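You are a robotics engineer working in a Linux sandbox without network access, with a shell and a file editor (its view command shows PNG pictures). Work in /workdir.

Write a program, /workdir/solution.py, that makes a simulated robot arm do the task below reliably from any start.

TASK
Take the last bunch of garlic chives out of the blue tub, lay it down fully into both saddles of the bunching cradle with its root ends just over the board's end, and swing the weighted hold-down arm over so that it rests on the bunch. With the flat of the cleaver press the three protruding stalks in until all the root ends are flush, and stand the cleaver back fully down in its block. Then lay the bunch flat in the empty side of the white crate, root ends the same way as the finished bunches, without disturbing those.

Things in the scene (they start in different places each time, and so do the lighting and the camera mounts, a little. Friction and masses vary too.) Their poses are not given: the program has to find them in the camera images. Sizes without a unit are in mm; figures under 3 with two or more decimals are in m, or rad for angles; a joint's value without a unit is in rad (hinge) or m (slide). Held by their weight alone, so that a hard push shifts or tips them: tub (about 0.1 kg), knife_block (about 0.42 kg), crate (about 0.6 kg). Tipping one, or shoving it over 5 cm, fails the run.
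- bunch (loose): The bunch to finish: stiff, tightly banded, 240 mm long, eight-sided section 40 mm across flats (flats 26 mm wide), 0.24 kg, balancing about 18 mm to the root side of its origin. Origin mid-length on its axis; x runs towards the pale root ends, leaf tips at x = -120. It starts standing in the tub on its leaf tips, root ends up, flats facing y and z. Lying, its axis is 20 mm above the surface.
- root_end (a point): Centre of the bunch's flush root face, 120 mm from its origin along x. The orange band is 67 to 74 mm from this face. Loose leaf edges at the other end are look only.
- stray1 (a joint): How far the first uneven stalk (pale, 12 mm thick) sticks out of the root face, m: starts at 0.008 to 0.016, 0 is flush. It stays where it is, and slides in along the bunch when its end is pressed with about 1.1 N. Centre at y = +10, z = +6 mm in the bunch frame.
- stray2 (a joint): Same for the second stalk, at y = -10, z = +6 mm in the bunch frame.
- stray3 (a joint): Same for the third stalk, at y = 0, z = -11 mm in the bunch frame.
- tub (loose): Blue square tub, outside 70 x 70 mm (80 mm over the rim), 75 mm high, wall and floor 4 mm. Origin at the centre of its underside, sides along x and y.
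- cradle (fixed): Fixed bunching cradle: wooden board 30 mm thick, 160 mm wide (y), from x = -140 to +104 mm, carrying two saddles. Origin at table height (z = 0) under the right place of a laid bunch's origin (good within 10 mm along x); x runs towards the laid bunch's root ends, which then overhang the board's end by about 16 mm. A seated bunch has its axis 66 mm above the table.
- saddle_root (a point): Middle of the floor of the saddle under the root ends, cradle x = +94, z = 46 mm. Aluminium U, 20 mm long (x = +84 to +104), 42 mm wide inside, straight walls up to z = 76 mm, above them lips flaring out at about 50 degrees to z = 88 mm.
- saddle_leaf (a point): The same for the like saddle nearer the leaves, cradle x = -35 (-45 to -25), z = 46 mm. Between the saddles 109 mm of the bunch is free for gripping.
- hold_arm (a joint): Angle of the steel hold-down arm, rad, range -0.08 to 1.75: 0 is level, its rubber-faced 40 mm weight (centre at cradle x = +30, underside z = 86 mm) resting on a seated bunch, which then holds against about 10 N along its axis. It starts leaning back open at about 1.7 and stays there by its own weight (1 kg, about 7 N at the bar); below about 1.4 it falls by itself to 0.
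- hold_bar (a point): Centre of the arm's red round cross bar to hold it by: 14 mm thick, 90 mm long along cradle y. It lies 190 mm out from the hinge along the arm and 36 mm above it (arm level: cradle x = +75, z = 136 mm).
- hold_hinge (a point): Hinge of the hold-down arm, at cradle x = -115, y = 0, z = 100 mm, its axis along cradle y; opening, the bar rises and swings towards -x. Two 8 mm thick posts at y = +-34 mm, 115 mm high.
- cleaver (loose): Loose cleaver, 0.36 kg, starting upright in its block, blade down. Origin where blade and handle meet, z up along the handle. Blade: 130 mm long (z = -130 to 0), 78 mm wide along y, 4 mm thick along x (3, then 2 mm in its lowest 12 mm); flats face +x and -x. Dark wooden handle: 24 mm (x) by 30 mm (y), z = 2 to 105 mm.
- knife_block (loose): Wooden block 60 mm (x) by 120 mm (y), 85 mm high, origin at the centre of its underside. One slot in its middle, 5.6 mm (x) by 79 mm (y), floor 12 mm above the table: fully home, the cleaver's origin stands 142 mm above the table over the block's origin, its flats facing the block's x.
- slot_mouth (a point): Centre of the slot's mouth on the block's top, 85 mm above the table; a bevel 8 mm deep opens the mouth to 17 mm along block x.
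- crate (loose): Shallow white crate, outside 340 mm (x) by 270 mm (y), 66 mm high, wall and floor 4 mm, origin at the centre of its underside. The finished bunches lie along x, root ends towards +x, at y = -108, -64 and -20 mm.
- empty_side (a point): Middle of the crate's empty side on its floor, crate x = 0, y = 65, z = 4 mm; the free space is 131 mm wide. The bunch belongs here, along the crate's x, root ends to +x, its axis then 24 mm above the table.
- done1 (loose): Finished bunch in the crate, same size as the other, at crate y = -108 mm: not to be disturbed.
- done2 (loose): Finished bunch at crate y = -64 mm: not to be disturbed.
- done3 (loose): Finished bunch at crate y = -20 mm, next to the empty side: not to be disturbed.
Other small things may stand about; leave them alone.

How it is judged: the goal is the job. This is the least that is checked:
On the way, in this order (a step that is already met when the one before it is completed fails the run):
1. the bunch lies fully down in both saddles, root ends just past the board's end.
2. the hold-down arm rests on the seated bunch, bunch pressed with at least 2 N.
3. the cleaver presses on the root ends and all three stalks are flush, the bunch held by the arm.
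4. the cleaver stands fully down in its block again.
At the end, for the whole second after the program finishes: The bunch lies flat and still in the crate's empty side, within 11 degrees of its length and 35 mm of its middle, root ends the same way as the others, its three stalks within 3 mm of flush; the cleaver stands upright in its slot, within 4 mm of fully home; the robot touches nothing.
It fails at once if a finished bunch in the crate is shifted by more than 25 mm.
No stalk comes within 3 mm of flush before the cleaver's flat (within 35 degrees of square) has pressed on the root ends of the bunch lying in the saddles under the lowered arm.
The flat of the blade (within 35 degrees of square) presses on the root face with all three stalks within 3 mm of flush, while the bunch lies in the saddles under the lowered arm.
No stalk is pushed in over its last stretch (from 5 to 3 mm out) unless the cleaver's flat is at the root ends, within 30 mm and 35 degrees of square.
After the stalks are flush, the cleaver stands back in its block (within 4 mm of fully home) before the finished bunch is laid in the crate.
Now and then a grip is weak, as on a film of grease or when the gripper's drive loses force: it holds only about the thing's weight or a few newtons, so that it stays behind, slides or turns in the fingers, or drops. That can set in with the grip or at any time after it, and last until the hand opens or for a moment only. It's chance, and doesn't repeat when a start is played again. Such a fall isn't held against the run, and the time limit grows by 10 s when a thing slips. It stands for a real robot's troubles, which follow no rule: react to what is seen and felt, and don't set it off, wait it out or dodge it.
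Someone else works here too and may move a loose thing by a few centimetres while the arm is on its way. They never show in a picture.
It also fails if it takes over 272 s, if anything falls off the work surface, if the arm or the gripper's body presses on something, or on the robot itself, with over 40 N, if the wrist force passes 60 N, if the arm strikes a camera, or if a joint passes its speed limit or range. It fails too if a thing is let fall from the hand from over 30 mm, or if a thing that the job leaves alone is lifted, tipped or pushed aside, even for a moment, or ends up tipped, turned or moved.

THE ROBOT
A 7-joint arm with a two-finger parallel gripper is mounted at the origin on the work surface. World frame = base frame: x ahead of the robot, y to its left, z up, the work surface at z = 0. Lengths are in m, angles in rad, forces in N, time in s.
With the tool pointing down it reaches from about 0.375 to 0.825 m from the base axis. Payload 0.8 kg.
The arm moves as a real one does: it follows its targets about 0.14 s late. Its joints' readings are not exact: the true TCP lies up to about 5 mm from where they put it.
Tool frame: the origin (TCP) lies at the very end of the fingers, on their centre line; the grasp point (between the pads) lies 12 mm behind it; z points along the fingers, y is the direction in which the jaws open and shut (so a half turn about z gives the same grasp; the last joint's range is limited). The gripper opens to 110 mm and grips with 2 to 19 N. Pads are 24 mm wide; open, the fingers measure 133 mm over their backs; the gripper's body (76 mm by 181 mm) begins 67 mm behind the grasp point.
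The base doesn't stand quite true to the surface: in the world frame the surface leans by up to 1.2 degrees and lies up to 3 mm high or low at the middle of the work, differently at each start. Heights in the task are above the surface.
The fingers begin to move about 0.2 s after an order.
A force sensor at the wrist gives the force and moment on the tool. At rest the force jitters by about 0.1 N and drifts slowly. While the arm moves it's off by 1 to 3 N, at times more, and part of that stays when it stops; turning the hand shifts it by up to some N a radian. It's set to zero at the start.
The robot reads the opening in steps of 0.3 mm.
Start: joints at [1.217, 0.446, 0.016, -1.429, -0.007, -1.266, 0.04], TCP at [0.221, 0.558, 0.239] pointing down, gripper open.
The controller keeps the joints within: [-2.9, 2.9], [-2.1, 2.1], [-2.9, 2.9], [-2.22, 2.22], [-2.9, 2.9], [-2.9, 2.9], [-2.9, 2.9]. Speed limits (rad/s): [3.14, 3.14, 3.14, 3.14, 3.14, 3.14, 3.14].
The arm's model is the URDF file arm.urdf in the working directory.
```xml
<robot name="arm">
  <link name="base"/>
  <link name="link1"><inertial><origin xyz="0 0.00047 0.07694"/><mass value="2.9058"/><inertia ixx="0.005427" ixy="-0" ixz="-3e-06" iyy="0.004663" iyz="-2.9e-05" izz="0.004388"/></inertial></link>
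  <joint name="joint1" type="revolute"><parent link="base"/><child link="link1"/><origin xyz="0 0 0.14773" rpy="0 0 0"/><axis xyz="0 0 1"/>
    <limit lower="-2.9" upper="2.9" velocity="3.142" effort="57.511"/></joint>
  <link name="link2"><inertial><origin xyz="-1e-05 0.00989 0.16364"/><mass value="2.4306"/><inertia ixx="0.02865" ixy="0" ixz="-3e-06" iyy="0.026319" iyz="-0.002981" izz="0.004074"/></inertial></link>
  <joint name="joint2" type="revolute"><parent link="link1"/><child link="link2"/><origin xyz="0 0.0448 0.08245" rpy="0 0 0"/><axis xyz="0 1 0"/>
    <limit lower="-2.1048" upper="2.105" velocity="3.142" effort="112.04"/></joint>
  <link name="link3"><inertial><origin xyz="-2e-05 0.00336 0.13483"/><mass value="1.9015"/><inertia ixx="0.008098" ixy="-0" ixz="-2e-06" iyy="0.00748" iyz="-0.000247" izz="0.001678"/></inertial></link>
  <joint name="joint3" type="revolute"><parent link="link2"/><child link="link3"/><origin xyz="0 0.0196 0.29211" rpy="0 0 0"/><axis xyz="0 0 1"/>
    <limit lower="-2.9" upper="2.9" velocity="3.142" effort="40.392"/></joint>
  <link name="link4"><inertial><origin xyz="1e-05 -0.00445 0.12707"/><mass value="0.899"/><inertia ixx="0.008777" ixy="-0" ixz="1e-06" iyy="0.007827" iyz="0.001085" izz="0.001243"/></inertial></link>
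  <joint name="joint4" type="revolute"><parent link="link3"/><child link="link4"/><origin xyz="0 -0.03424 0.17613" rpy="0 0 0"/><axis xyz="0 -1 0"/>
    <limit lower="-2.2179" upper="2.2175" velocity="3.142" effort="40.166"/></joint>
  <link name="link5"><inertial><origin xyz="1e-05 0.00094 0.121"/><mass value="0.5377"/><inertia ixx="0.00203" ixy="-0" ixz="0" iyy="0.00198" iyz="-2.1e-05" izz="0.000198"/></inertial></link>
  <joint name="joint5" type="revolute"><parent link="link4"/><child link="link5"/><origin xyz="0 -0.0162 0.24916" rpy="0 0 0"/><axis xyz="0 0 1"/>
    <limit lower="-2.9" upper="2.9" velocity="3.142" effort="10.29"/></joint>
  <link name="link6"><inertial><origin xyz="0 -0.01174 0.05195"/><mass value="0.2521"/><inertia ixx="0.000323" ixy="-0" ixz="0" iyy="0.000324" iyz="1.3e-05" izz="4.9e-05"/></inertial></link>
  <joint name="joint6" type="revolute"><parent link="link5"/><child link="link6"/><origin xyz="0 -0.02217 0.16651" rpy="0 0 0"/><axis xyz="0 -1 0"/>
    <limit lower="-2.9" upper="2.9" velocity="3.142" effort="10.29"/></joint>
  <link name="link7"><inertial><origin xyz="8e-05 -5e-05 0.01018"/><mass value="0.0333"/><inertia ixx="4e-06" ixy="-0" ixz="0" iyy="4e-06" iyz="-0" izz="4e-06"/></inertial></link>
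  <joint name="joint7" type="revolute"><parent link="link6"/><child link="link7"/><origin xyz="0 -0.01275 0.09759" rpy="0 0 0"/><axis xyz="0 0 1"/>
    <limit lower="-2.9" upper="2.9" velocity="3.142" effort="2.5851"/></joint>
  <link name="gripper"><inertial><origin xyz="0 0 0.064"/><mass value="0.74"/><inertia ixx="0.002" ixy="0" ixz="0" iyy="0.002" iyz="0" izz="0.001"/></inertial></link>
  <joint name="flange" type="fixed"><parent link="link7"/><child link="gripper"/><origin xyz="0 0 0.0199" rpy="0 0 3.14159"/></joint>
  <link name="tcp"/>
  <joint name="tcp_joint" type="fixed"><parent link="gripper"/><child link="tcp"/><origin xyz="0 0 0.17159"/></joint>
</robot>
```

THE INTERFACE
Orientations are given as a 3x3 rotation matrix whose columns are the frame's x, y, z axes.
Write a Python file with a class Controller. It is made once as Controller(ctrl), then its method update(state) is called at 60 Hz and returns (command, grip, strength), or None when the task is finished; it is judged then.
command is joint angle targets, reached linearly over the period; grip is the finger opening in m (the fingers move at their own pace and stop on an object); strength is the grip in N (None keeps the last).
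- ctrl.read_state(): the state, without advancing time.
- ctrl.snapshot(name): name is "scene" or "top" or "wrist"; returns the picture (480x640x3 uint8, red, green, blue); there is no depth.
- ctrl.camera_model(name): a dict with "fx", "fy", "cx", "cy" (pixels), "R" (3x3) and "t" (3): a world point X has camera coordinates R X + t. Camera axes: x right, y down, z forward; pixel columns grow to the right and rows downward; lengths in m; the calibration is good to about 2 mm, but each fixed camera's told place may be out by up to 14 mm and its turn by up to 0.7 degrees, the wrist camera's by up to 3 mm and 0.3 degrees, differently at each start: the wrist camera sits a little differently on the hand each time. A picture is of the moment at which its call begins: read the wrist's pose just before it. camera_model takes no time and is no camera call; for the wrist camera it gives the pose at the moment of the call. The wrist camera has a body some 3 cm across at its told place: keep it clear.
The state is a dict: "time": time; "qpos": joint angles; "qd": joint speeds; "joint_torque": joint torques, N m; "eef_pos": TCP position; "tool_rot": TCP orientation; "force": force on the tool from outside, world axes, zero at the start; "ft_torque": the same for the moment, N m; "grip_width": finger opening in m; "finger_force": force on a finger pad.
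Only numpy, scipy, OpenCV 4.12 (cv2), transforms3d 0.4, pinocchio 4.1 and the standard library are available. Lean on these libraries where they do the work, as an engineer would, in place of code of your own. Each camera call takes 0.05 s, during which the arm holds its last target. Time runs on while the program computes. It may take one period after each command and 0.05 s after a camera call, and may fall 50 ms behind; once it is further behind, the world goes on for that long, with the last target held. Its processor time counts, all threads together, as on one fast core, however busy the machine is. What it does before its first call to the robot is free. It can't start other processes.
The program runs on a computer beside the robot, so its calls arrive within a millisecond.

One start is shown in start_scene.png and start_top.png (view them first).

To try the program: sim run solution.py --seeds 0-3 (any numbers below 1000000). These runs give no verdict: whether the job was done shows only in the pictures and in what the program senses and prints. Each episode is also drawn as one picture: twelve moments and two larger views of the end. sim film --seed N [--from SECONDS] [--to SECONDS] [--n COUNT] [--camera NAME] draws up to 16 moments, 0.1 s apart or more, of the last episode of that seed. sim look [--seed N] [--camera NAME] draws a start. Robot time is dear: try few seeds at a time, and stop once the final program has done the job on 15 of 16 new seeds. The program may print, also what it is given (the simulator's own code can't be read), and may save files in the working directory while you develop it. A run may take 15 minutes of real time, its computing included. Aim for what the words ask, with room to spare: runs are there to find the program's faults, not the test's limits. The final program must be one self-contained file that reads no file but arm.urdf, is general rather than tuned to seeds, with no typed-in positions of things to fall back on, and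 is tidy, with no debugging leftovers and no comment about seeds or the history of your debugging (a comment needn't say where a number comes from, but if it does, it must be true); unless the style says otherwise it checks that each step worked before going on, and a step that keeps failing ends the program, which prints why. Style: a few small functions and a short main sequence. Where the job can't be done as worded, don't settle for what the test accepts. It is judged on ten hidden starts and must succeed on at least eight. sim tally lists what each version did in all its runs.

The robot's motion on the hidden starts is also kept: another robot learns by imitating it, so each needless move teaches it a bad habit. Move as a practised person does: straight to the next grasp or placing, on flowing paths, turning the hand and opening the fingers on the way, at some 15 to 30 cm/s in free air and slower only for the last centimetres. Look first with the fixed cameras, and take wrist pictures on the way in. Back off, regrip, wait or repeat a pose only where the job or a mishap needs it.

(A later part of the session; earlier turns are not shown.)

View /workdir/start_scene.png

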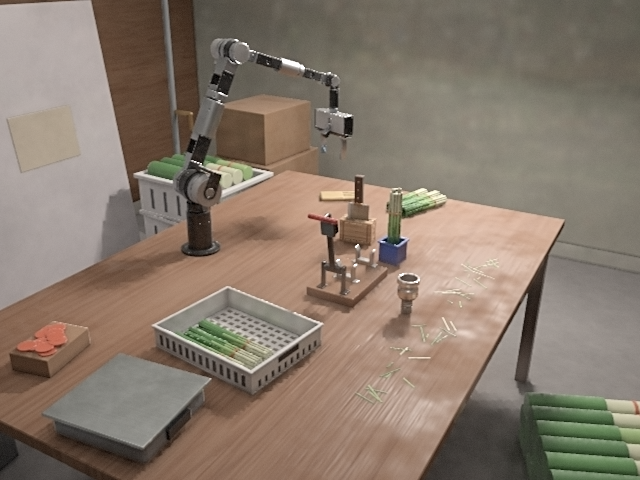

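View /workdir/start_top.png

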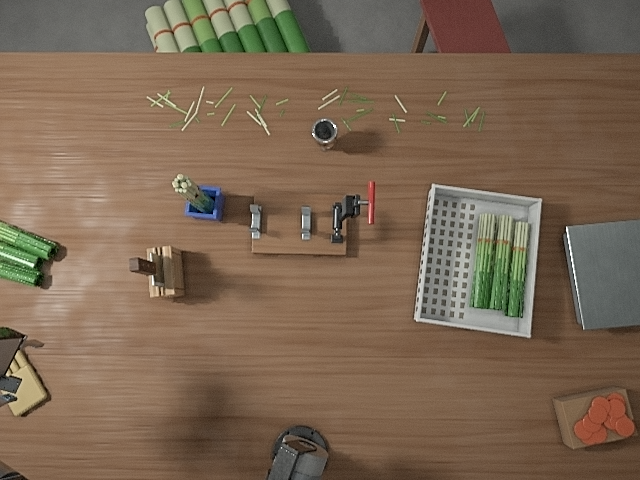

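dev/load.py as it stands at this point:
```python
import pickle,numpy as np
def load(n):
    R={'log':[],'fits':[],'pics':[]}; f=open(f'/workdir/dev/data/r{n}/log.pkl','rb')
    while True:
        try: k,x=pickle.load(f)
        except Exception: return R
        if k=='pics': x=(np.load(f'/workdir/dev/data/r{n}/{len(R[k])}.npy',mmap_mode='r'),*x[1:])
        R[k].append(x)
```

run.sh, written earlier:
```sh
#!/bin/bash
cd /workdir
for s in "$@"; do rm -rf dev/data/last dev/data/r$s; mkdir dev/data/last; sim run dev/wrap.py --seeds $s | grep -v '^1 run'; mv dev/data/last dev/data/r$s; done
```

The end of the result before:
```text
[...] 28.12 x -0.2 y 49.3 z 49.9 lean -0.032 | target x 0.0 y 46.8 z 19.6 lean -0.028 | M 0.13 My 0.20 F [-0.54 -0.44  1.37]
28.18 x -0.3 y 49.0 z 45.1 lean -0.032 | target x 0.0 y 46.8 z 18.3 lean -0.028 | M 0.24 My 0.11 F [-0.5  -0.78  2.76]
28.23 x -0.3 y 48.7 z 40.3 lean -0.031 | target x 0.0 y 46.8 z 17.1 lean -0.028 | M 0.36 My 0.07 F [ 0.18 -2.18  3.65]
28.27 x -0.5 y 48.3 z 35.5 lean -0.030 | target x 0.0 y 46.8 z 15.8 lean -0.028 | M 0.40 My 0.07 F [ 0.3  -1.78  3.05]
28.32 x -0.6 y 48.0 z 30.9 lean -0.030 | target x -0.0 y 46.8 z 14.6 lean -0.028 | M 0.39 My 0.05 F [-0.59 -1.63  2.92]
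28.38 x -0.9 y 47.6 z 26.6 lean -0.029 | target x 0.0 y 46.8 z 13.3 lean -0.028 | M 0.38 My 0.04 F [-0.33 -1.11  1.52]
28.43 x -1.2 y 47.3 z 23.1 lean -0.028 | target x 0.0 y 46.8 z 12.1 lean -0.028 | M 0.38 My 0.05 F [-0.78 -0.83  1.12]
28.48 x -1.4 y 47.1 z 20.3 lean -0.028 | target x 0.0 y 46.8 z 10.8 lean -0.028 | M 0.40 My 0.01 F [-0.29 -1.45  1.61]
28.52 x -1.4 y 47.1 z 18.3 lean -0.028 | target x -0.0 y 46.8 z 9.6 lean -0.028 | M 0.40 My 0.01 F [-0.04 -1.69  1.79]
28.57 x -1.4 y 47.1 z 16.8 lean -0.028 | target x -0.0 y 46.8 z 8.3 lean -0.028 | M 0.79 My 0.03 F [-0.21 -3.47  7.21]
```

```bash
cd /workdir && cat > dev/t31.py <<'EOF'
import sys; sys.path[:0]=['/workdir','/workdir/dev']
import numpy as np
from load import load
np.set_printoptions(suppress=True,precision=1)
L=load(sys.argv[1])['log']; F=np.array([l['st']['force'] for l in L]); n=np.linalg.norm(F,axis=1); t=np.array([l['st']['time'] for l in L])
for _ in range(5):
    i=n.argmax(); print('%.2f'%t[i],F[i],L[i]['held']); n[abs(t-t[i])<.7]=0
EOF
python3 dev/t31.py 2005
echo '{"faults":[[3,5.0,60,3,true]],"stop":38}' > dev/cfg.json; dev/run.sh 1002; python3 dev/an.py 1002 fits 23.5 42 | grep -E 'knife|cleaver'; python3 dev/t31.py 1002
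```

```text
15.36 [-11.1  -0.5  17.5] None
32.44 [ 9.   1.5 -7.3] hold-down arm
14.26 [ 4.8 -2.5 -9.3] hold-down arm
9.12 [-4.2  0.9  6.8] bunch
23.24 [-1.5  6.1 -4.7] cleaver
seed 1002: ran (39.32 s, 0.82 s of it while the program computed)
  peaks (forces smoothed over 0.04 s; joint_speed as a share of its limit): {'wrist_N': 16.57, 'joint_speed': 0.55}
  printed:
    [7.9] lay_in_cradle: the cradle was not seen
seed 1002 drawn, picture: /workdir/pics/film_69_1002.png
27.0 p45 knife bl q=0.24 [431.  357.3  -7.3   0.    0.4  84.8] [0. 0. 0. 0. 0. 0.]
27.3 p46 knife bl q=0.26 [431.  357.3  -7.3   0.    0.4  84.8] [0. 0. 0. 0. 0. 0.]
27.4 p46 cleaver  q=0.29 [431.1 358.2 134.7   0.    0.4  84.8] [0. 0. 0. 0. 0. 0.]
27.6 p47 knife bl q=0.28 [431.  357.3  -7.3   0.    0.4  84.8] [0. 0. 0. 0. 0. 0.]
27.7 p47 cleaver  q=0.29 [431.1 358.2 134.7   0.    0.4  84.8] [0. 0. 0. 0. 0. 0.]
27.9 p48 knife bl q=0.35 [427.8 353.6  -6.5   0.2   0.6  86. ] [-3.2 -3.7  0.7 -0.3  0.2  1.2]
27.9 p48 cleaver  q=0.36 [428.4 355.2 135.5   0.2   0.7  86.1] [-0.  -0.  -0.   0.   0.1  0.1]
28.1 p49 knife bl q=0.45 [428.6 354.1  -9.6   0.2   0.8  83.8] [-2.4 -3.2 -2.4 -0.5  0.2 -1. ]
28.2 p49 cleaver  q=0.50 [429.3 356.4 131.8   0.2   1.   84.1] [ 0.   0.  -0.5  0.1  0.1  0.2]
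28.5 p51 knife bl q=0.46 [429.3 351.3  -9.4   0.    1.4  85.9] [-1.7 -6.  -2.1 -1.1  0.1  1.1]
28.7 p51 cleaver  q=0.48 [429.7 355.1 131.6   0.1   1.5  86.3] [ 0.2  0.  -1.   0.   0.1  0.4]
29.7 p52 cleaver  q=0.55 [426.9 353.7 152.1   0.4   2.   84.1] [ 0.8  0.4  0.1 -0.5 -0.1 -0.4]
29.9 p53 cleaver  q=0.56 [429.4 356.4 183.9   0.1   1.6  84.1] [ 1.   0.   0.2 -0.4 -0.  -0.3]
30.2 p54 cleaver  q=0.58 [433.2 354.2 221.2  -0.1   1.4  84.3] [ 0.8  0.6  0.1 -0.5 -0.2 -0.3]
30.6 p55 cleaver  q=0.50 [473.7 300.8 272.   -0.1   0.9  85.8] [ 0.8  0.6  0.2 -0.3 -0.1 -0.3]
31.0 p56 cleaver  q=0.56 [533.1 219.  299.4  -0.3   0.1  87.5] [ 1.1 -0.1  0.2 -0.2 -0.  -0.2]
31.4 p57 cleaver  q=0.54 [582.4 157.2 255.3  -1.1   0.1  88.6] [ 1.1 -0.1  0.  -0.5 -0.  -0.2]
31.8 p58 cleaver  q=0.55 [590.5 142.2 167.8  -0.9   0.5  88.5] [ 0.9  0.2  0.1 -0.5 -0.1 -0.3]
33.9 p59 cleaver  q=0.52 [584.2 118.2 136.1   0.1  -0.2  88.4] [ 0.7  1.  -0.   0.1 -0.  -0.3]
34.0 p59 knife bl q=0.32 [429.8 351.8  -7.5   0.    0.4  82.3] [-1.2 -5.5 -0.3  0.   0.  -2.6]
34.2 p60 cleaver  q=0.51 [582.8 125.6 143.9   0.6  -0.   88.3] [ 0.9  0.3  0.   0.1  0.  -0.2]
34.3 p60 knife bl q=0.28 [429.8 351.8  -7.5   0.    0.4  82.3] [-1.2 -5.5 -0.3  0.   0.  -2.6]
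34.6 p61 cleaver  q=0.53 [578.2 138.  208.6   0.8  -0.2  88.1] [ 0.9  0.5  0.   0.1 -0.  -0.2]
34.7 p61 knife bl q=0.25 [429.8 351.8  -7.5   0.    0.4  82.3] [-1.2 -5.5 -0.3  0.   0.  -2.6]
35.0 p62 cleaver  q=0.51 [539.1 201.3 261.9   3.   -0.1  86.3] [ 0.8  0.6  0.   0.1 -0.  -0.3]
35.0 p62 knife bl q=0.25 [429.8 351.8  -7.5   0.    0.4  82.3] [-1.2 -5.5 -0.3  0.   0.  -2.6]
35.4 p63 cleaver  q=0.55 [481.8 289.1 273.4   7.4   0.   83.9] [ 0.2 -0.9 -0.   0.1 -0.   0.7]
35.4 p63 knife bl q=0.23 [429.8 351.8  -7.5   0.    0.4  82.3] [-1.2 -5.5 -0.3  0.   0.  -2.6]
35.7 p64 cleaver  q=0.54 [446.7 350.6 254.3   9.   -0.3  82.8] [ 0.1 -0.4  0.   0.1 -0.1  0.8]
35.8 p64 knife bl q=0.46 [425.4 352.6  -7.2   0.    0.3  84.6] [-5.6 -4.7  0.1  0.   0.  -0.2]
11.85 [-3.2  5.1 19.3] None
23.18 [-7.2  2.8  8.6] hold-down arm
24.37 [ 8.4 -1.5 -7. ] hold-down arm
19.35 [-3.6  0.9  8.9] bunch
33.60 [-1.5  5.7 -4.7] cleaver
```

```bash
cd /workdir && python3 dev/an.py 2005 plot 14 17; python3 dev/an.py 1002 fits 0 20 | grep -E 'cradle|tub'; python3 dev/an.py 1002 pics 6.2 10.5
```

View /workdir/m.png

View /workdir/m2.png

```text
2.8 p2 tub      q=0.50 [608.3 301.4  -1.7  -0.1   0.1  15. ] [-8.6 14.6 -1.7 -0.1  0.1  2. ]
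3.1 p3 tub      q=0.42 [609.6 302.7  -4.7  -0.    0.   14.7] [-7.4 15.8 -4.6 -0.   0.   1.7]
3.4 p4 tub      q=0.25 [609.6 302.7  -4.7  -0.    0.   14.7] [-7.4 15.8 -4.6 -0.   0.   1.7]
3.8 p5 tub      q=0.39 [610.  304.   -6.9  -0.2  -0.3  13.4] [-7.  17.2 -6.9 -0.2 -0.3  0.4]
4.2 p7 tub      q=0.41 [607.7 304.   -5.6  -0.   -0.1  14. ] [-9.3 17.2 -5.6 -0.  -0.1  1.1]
6.9 p12 cradle   q=0.20 [582.1  -1.8  -5.7   0.    0.   88.5] [-9.3 17.2 -5.6  0.   0.   0. ]
7.2 p13 cradle   q=0.25 [582.1  -1.8  -5.7   0.    0.   88.5] [-9.3 17.2 -5.6  0.   0.   0. ]
7.5 p14 cradle   q=0.27 [582.1  -1.8  -5.7   0.    0.   88.5] [-9.3 17.2 -5.6  0.   0.   0. ]
7.8 p15 cradle   q=0.24 [582.1  -1.8  -5.7   0.    0.   88.5] [-9.3 17.2 -5.6  0.   0.   0. ]
9.0 p16 cradle   q=0.28 [582.1  -1.8  -5.7   0.    0.   88.5] [-9.3 17.2 -5.6  0.   0.   0. ]
9.6 p18 cradle   q=0.18 [582.1  -1.8  -5.7   0.    0.   88.5] [-9.3 17.2 -5.6  0.   0.   0. ]
9.8 p19 cradle   q=0.17 [582.1  -1.8  -5.7   0.    0.   88.5] [-9.3 17.2 -5.6  0.   0.   0. ]
10.1 p20 cradle   q=0.43 [580.   -6.1  -4.    0.2   0.2  88.9] [-11.4  13.   -3.9  -0.2   0.2   0.4]
10.4 p21 cradle   q=0.41 [579.9  -5.7  -3.3   0.3   0.4  89.1] [-11.5  13.3  -3.3  -0.4   0.3   0.7]
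10.8 p22 cradle   q=0.40 [580.   -4.4  -2.8   0.2   0.2  88.9] [-11.3  14.6  -2.7  -0.2   0.2   0.5]
16.1 p31 cradle   q=0.35 [579.4  -3.9   0.    0.   -0.   88.8] [-11.9  15.2   0.1   0.    0.    0.3]
16.4 p32 cradle   q=0.45 [580.6  -3.4   0.3  -0.1   0.   89.3] [-10.7  15.6   0.4   0.   -0.1   0.8]
16.8 p33 cradle   q=0.40 [580.5  -3.5   0.5   0.    0.2  88.8] [-10.9  15.5   0.5  -0.2   0.    0.3]
17.2 p34 cradle   q=0.40 [581.   -4.1  -1.6   0.1   0.2  88.9] [-10.4  14.9  -1.5  -0.2   0.1   0.5]
17.6 p35 cradle   q=0.39 [583.   -5.4  -6.2   0.1   0.4  89.1] [-8.4 13.6 -6.2 -0.4  0.1  0.7]
17.9 p36 cradle   q=0.33 [581.5  -4.7  -5.3   0.    0.4  88.1] [-9.8 14.3 -5.2 -0.3  0.  -0.3]
```

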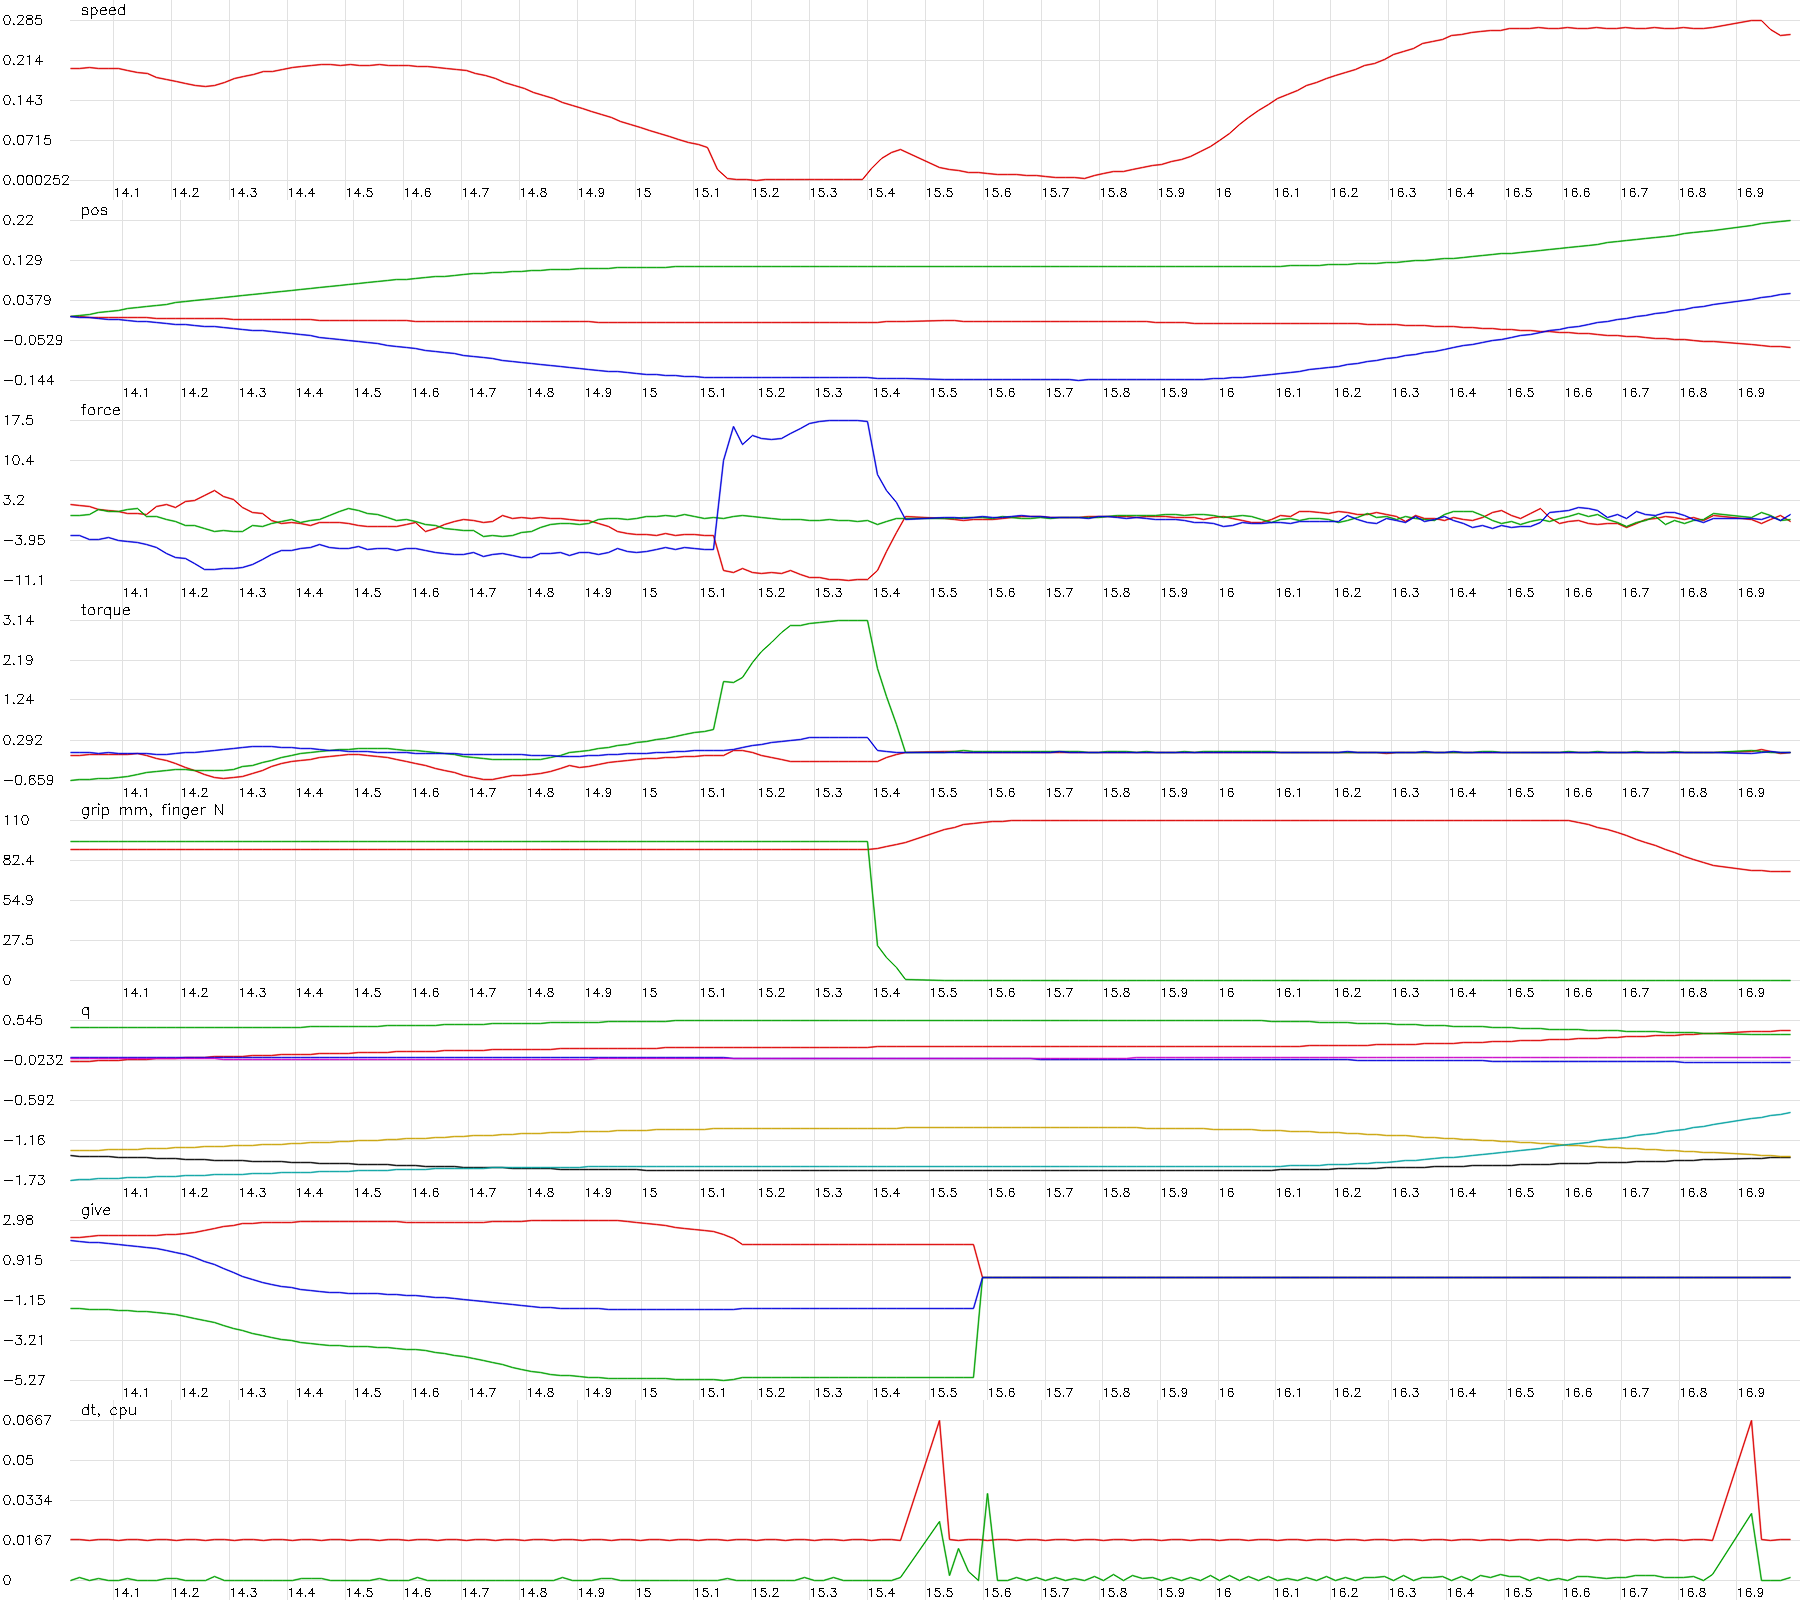

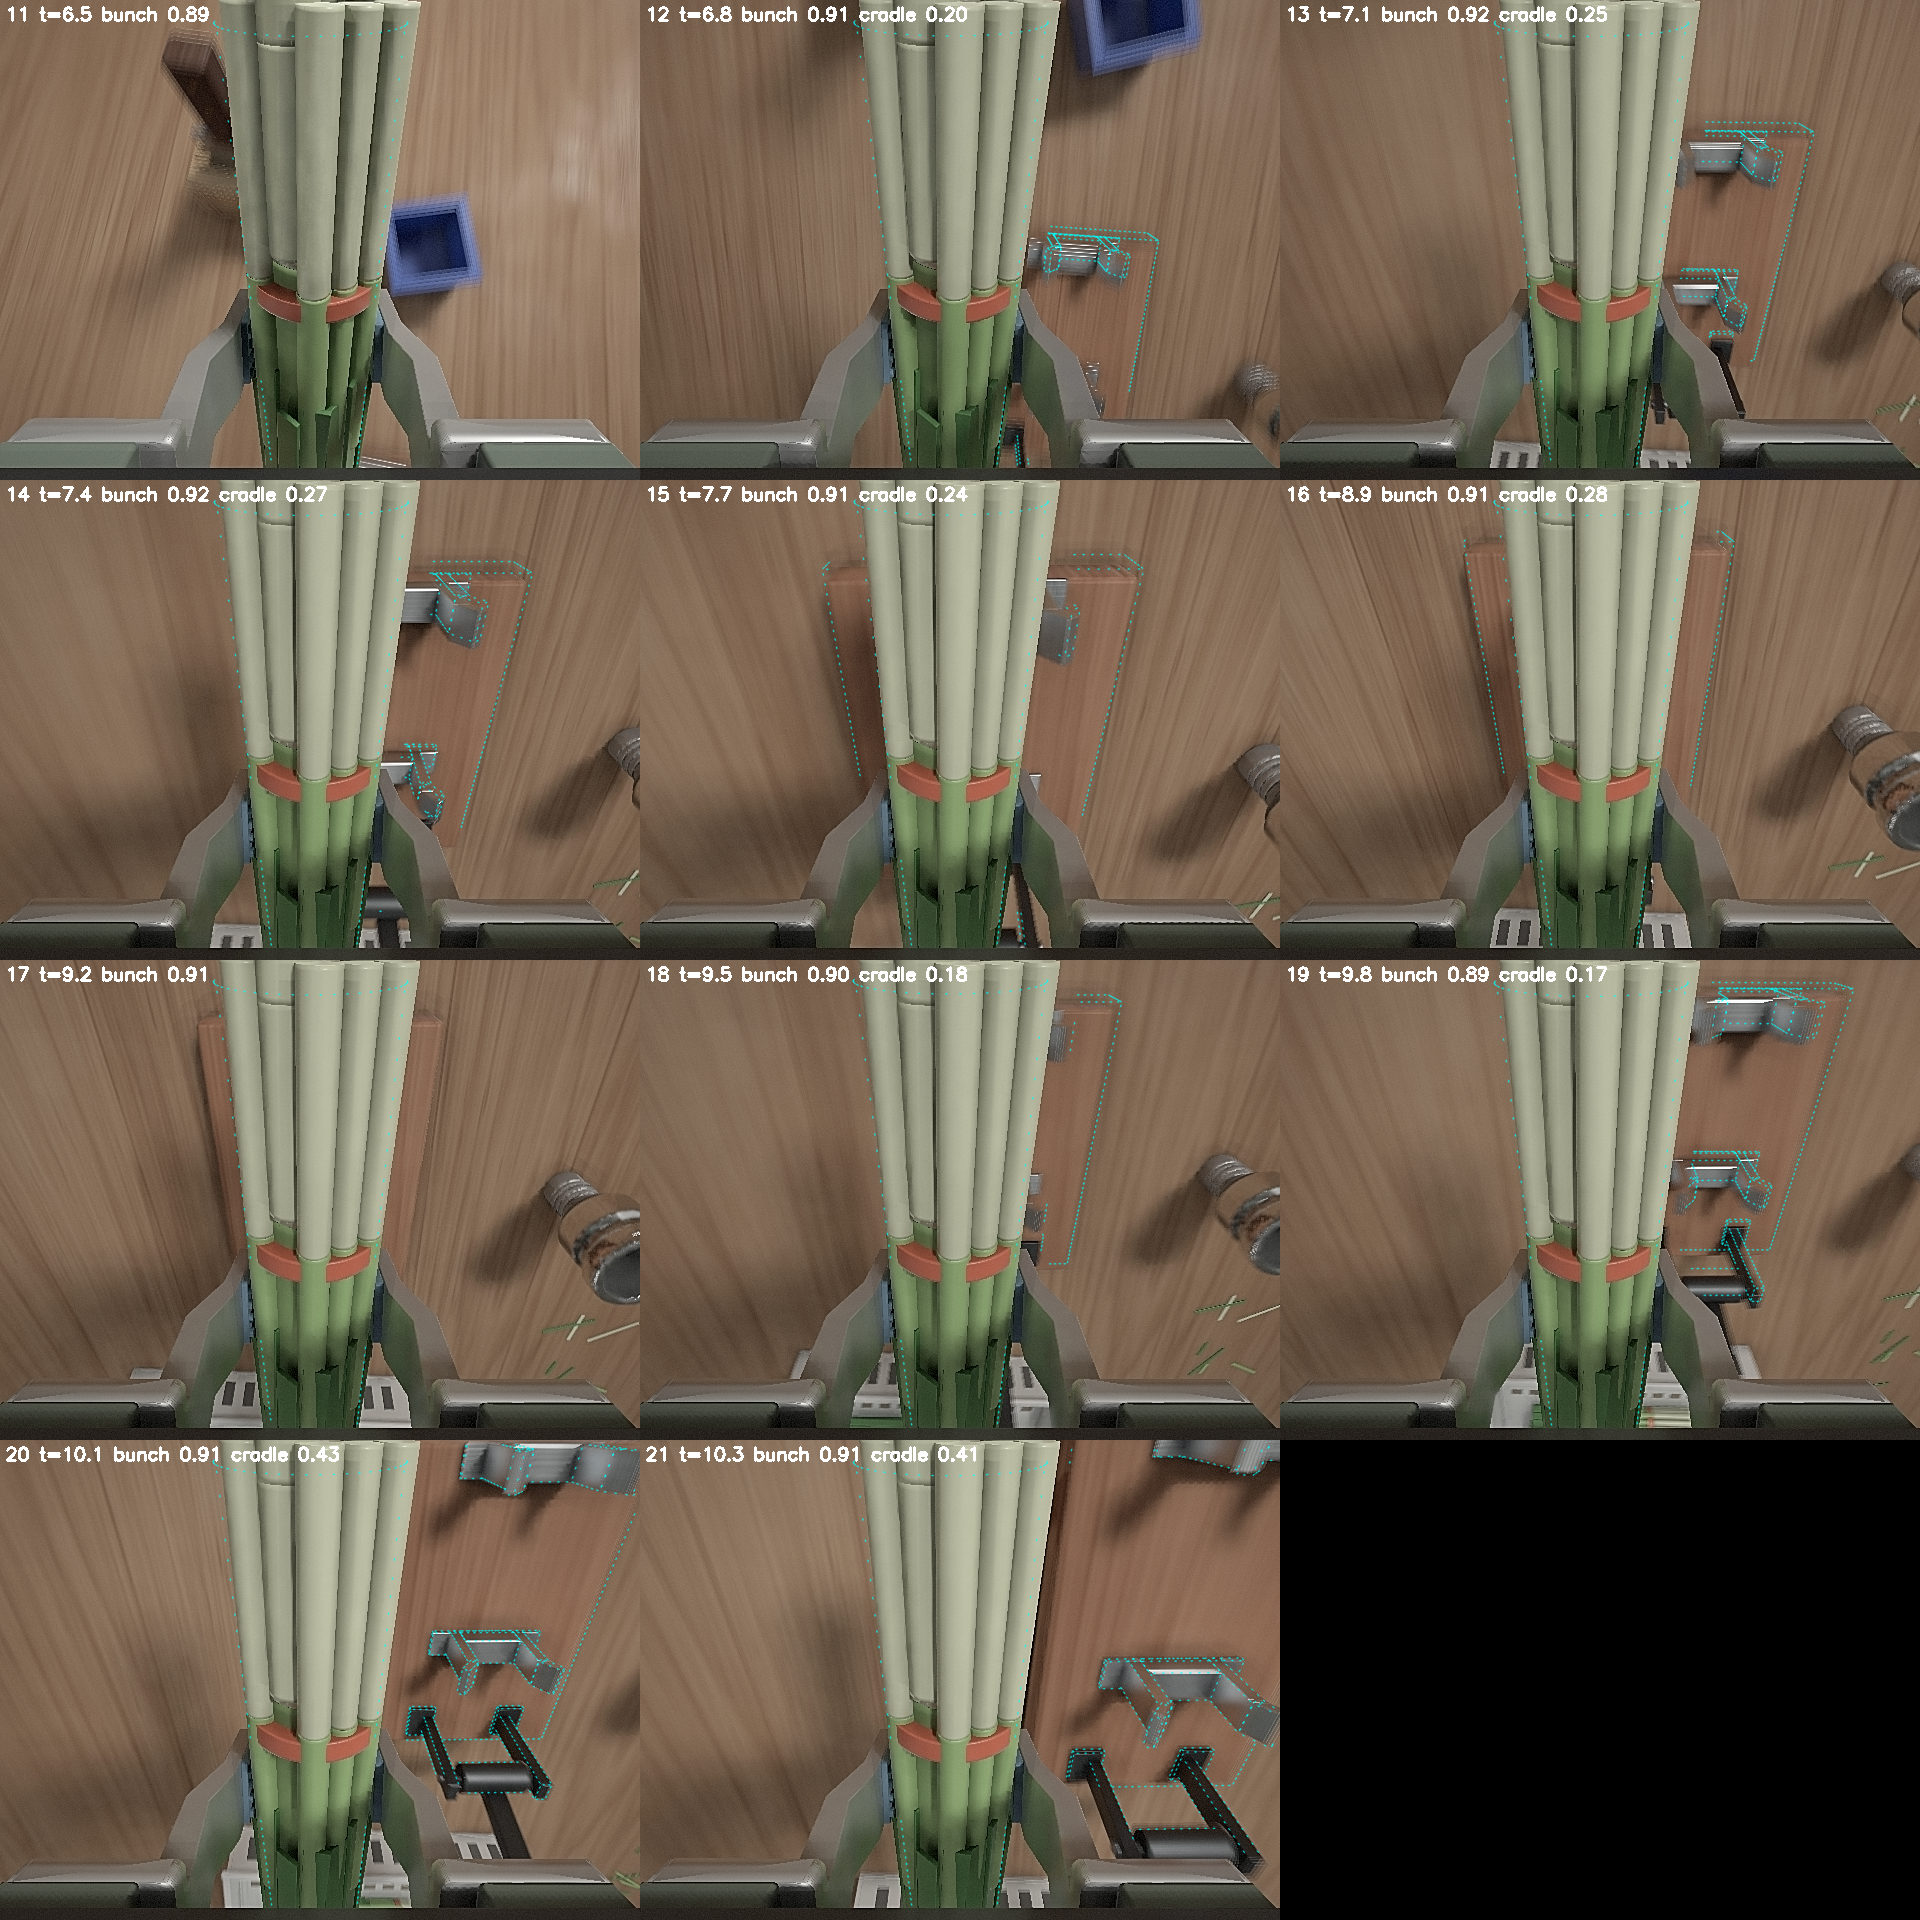

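```bash
cd /workdir && cat > dev/t32.py <<'EOF'
import sys; sys.path[:0]=['/workdir','/workdir/dev']
import numpy as np,solution as S
from numpy.linalg import inv,norm
from load import load
np.set_printoptions(suppress=True,linewidth=200,precision=1)
for n in sys.argv[1:]:
    R=load(n); F=[f for f in R['fits'] if f['name']=='cradle' and f['q']>=0]
    tb=[l['st']['time'] for l in R['log'] if l['held']=='hold-down arm'][0]
    trel=max(l['st']['time'] for l in R['log'] if l['held']=='bunch' and l['st']['time']<tb)
    late=[f for f in F if trel<f['t']<tb and f['q']>.35][:3]; truth=np.mean([f['pose'] for f in late],0)
    start=F[0]['before']; err=lambda T:(S.apply(T,np.array([.03,0,.07]))-S.apply(truth,np.array([.03,0,.07])))@truth[:3,:3]*1e3
    print('seed',n,'start err',err(start))
    for f in [f for f in F if f['t']<min(trel,F[0]['t']+1.6)]:
        im,cam,ar,t=R['pics'][f['pic']]; v=S.View(np.array(im),cam,*ar); v.blockers=S.Shape(); v.blockers.into,v.blockers.half=f['blockers']
        th=S.Thing('c',S.CRADLE); th.put(S.Frame(),start,S.LOOSE*(1,1,1.5,1.5,1.5,.3))
        shape=S.CRADLE.carrying(S.HOLD_ARM,S.HINGE@S.pose(ry=-1.75))
        near=S.refine(v,th,shape,th.shift); g=S.search(v,th,shape,3)[1]; wide=S.refine(v,th,shape,g)
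        l=min(R['log'],key=lambda l:abs(l['st']['time']-t))
        print('  p%d n=%d qd=%.2f near %.2f'%(f['pic'],len(v.edges(shape,th.pose)[0]),norm(l['st']['qd']),near[0]),err(th.local(near[1])),'wide %.2f'%wide[0],err(th.local(wide[1])))
EOF
python3 dev/t32.py 1002 2005 2000 1000 1 2 3 5 8 10 13 7 0
```

```text
seed 1002 start err [ 3.  -1.  -3.4]
  p12 n=262 qd=1.57 near 0.19 [ 1.3 -0.4 -3.2] wide 0.32 [-6.  -3.2 -6.1]
  p13 n=311 qd=0.83 near 0.29 [-0.9 -0.1  0.6] wide 0.34 [-6.3 -3.  -6. ]
  p14 n=236 qd=0.67 near 0.26 [5.2 1.6 4.8] wide 0.36 [-1.4 -1.5 -2.1]
  p15 n=110 qd=0.40 near 0.24 [ 0.3 -1.  -4. ] wide 0.28 [-2.9 -0.9 -5.2]
seed 2005 start err [1.2 2.4 6.4]
  p14 n=253 qd=0.78 near 0.41 [ 0.7 -0.4  0. ] wide 0.42 [ 0.6 -0.4 -0.4]
  p15 n=251 qd=0.75 near 0.40 [ 0.7 -0.5  0.1] wide 0.41 [ 0.4 -0.7 -1.2]
  p16 n=123 qd=0.38 near 0.22 [1.2 2.8 7.3] wide 0.09 [15.2 47.5  7.7]
seed 2000 start err [-0.5  1.3 -4.9]
  p14 n=82 qd=1.53 near 0.40 [-1.1 -0.9 -5.3] wide 0.40 [-0.4 -3.7 -5.2]
  p15 n=465 qd=1.51 near 0.37 [-0.  -1.2 -2.4] wide 0.37 [-0.  -1.2 -2.4]
  p16 n=420 qd=0.86 near 0.38 [-0.6 -0.9 -2.4] wide 0.38 [-0.6 -0.9 -2.4]
  p17 n=134 qd=0.56 near 0.33 [-3.  -2.1 -8.2] wide 0.32 [-0.6 -0.8 -1.5]
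seed 1000 start err [-0.2  0.5 -5.3]
  p15 n=375 qd=1.23 near 0.39 [ 0.6 -3.1 -5. ] wide 0.40 [ 0.7 -3.1 -4.7]
  p16 n=555 qd=0.77 near 0.45 [ 1.  -1.5 -2.1] wide 0.44 [ 1.2 -1.4 -1.7]
  p17 n=333 qd=0.64 near 0.40 [ 0.3 -0.9 -1.8] wide 0.42 [ 0.4 -1.  -1.5]
  p18 n=98 qd=0.40 near 0.36 [-3.6 -2.6 -6.8] wide 0.37 [-4.2 -3.1 -7.7]
seed 1 start err [ 4.2 -0.5  1.7]
  p9 n=148 qd=1.66 near 0.43 [ 1.3 -0.1  0.5] wide 0.44 [ 1.3 -0.2  0.5]
  p10 n=323 qd=0.81 near 0.41 [ 0.4 -0.5 -0.9] wide 0.41 [ 0.4 -0.5 -0.9]
  p11 n=159 qd=0.60 near 0.39 [ 0.  -0.8 -0.9] wide 0.39 [ 0.  -0.7 -1.1]
seed 2 start err [-0.8  2.   4. ]
  p9 n=157 qd=1.60 near 0.33 [-1.1  2.9  4. ] wide 0.33 [-1.1  2.9  4. ]
  p10 n=311 qd=0.77 near 0.45 [-0.7 -1.3 -2. ] wide 0.45 [-0.7 -1.2 -1.8]
  p11 n=153 qd=0.66 near 0.34 [-0.  -0.3 -2. ] wide 0.36 [-0.4 -1.  -2.2]
seed 3 start err [-0.5  1.3  1.1]
  p10 n=292 qd=1.25 near 0.39 [ 0.9 -0.2  0.5] wide 0.39 [ 0.9 -0.2  0.5]
  p11 n=386 qd=0.77 near 0.44 [ 0.  -0.3 -1. ] wide 0.44 [ 0.1 -0.2 -0.8]
  p12 n=174 qd=0.67 near 0.35 [-0.8 -0.4 -1.1] wide 0.35 [-0.6 -0.4 -1. ]
seed 5 start err [-6.1  3.3  7.1]
  p8 n=550 qd=0.47 near 0.32 [-4.4 -1.2  3.8] wide 0.44 [-0.4 -1.1  4.3]
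  p9 n=728 qd=1.94 near 0.31 [-5.4 -1.5  3.8] wide 0.48 [-1.5 -1.8  3.6]
  p10 n=542 qd=1.60 near 0.33 [-14.1  -1.6   4.2] wide 0.51 [-1.4 -1.5  3.5]
  p11 n=425 qd=1.56 near 0.34 [-9.3 -0.3  5.1] wide 0.54 [ 1.2 -0.7  4.3]
  p12 n=357 qd=1.64 near 0.35 [-10.8  -1.4   4.8] wide 0.57 [-0.2 -1.5  2.1]
seed 8 start err [-5.9  3.4  1.5]
  p8 n=513 qd=0.48 near 0.29 [-2.1  3.3  2.7] wide 0.42 [-1.8 -0.7  3.1]
  p9 n=718 qd=1.90 near 0.42 [-2.6 -0.4  4. ] wide 0.42 [-2.6 -0.4  4.1]
  p10 n=554 qd=1.57 near 0.49 [-2.5 -0.   4.1] wide 0.49 [-2.5 -0.1  4.1]
  p11 n=385 qd=1.55 near 0.57 [-2.6  0.1  3.4] wide 0.58 [-2.8  2.   3.4]
  p12 n=259 qd=1.63 near 0.62 [-2.7  0.   1.9] wide 0.62 [-2.9  2.6  1.9]
seed 10 start err [-6.   2.8  8.2]
  p14 n=316 qd=1.55 near 0.25 [-4.6 -0.3  3.4] wide 0.40 [ 1.7 -2.   1.3]
  p15 n=592 qd=1.14 near 0.26 [-1.6  5.   9.9] wide 0.45 [ 0.3 -1.4 -0.7]
  p16 n=319 qd=0.72 near 0.22 [-4.6  2.4  8.7] wide 0.43 [-0.5 -1.8 -1.5]
  p17 n=92 qd=0.45 near 0.21 [-7.3  1.6  4.5] wide 0.06 [10.8 56.9  5.7]
seed 13 start err [-3.9  3.1  4.8]
  p14 n=361 qd=1.18 near 0.27 [-1.7  2.3  5. ] wide 0.39 [ 1.5 -1.  -0.1]
  p15 n=405 qd=0.74 near 0.28 [-0.6  6.7 10.4] wide 0.39 [ 0.6 -0.8 -1.3]
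  p16 n=172 qd=0.64 near 0.18 [-3.2  4.9  6.2] wide 0.35 [ 0.1 -0.4 -0.8]
  p17 n=105 qd=0.27 near 0.15 [-4.9  2.8  4.4] wide 0.27 [ 0.5 -2.3  5.9]
seed 7 start err [-0.2 -1.9  8. ]
  p11 n=425 qd=1.22 near 0.38 [-0.  -0.7  0.9] wide 0.39 [-0.  -0.8  0.9]
  p12 n=202 qd=1.48 near 0.35 [-0.3 -0.6  1.8] wide 0.35 [-0.4 -0.8  0.7]
seed 0 start err [-6.   4.5  5.7]
  p14 n=424 qd=0.98 near 0.29 [-1.2  3.9  7.8] wide 0.42 [ 1.1 -0.7  0.1]
  p15 n=375 qd=0.73 near 0.27 [-1.2  5.2  9.7] wide 0.44 [ 0.4 -0.7 -0.8]
  p16 n=157 qd=0.61 near 0.20 [-6.4  5.5  6.5] wide 0.31 [1.6 1.4 2. ]
  p17 n=104 qd=0.23 near 0.24 [-7.2  4.4  6. ] wide 0.11 [16.5 40.2  7.3]
```

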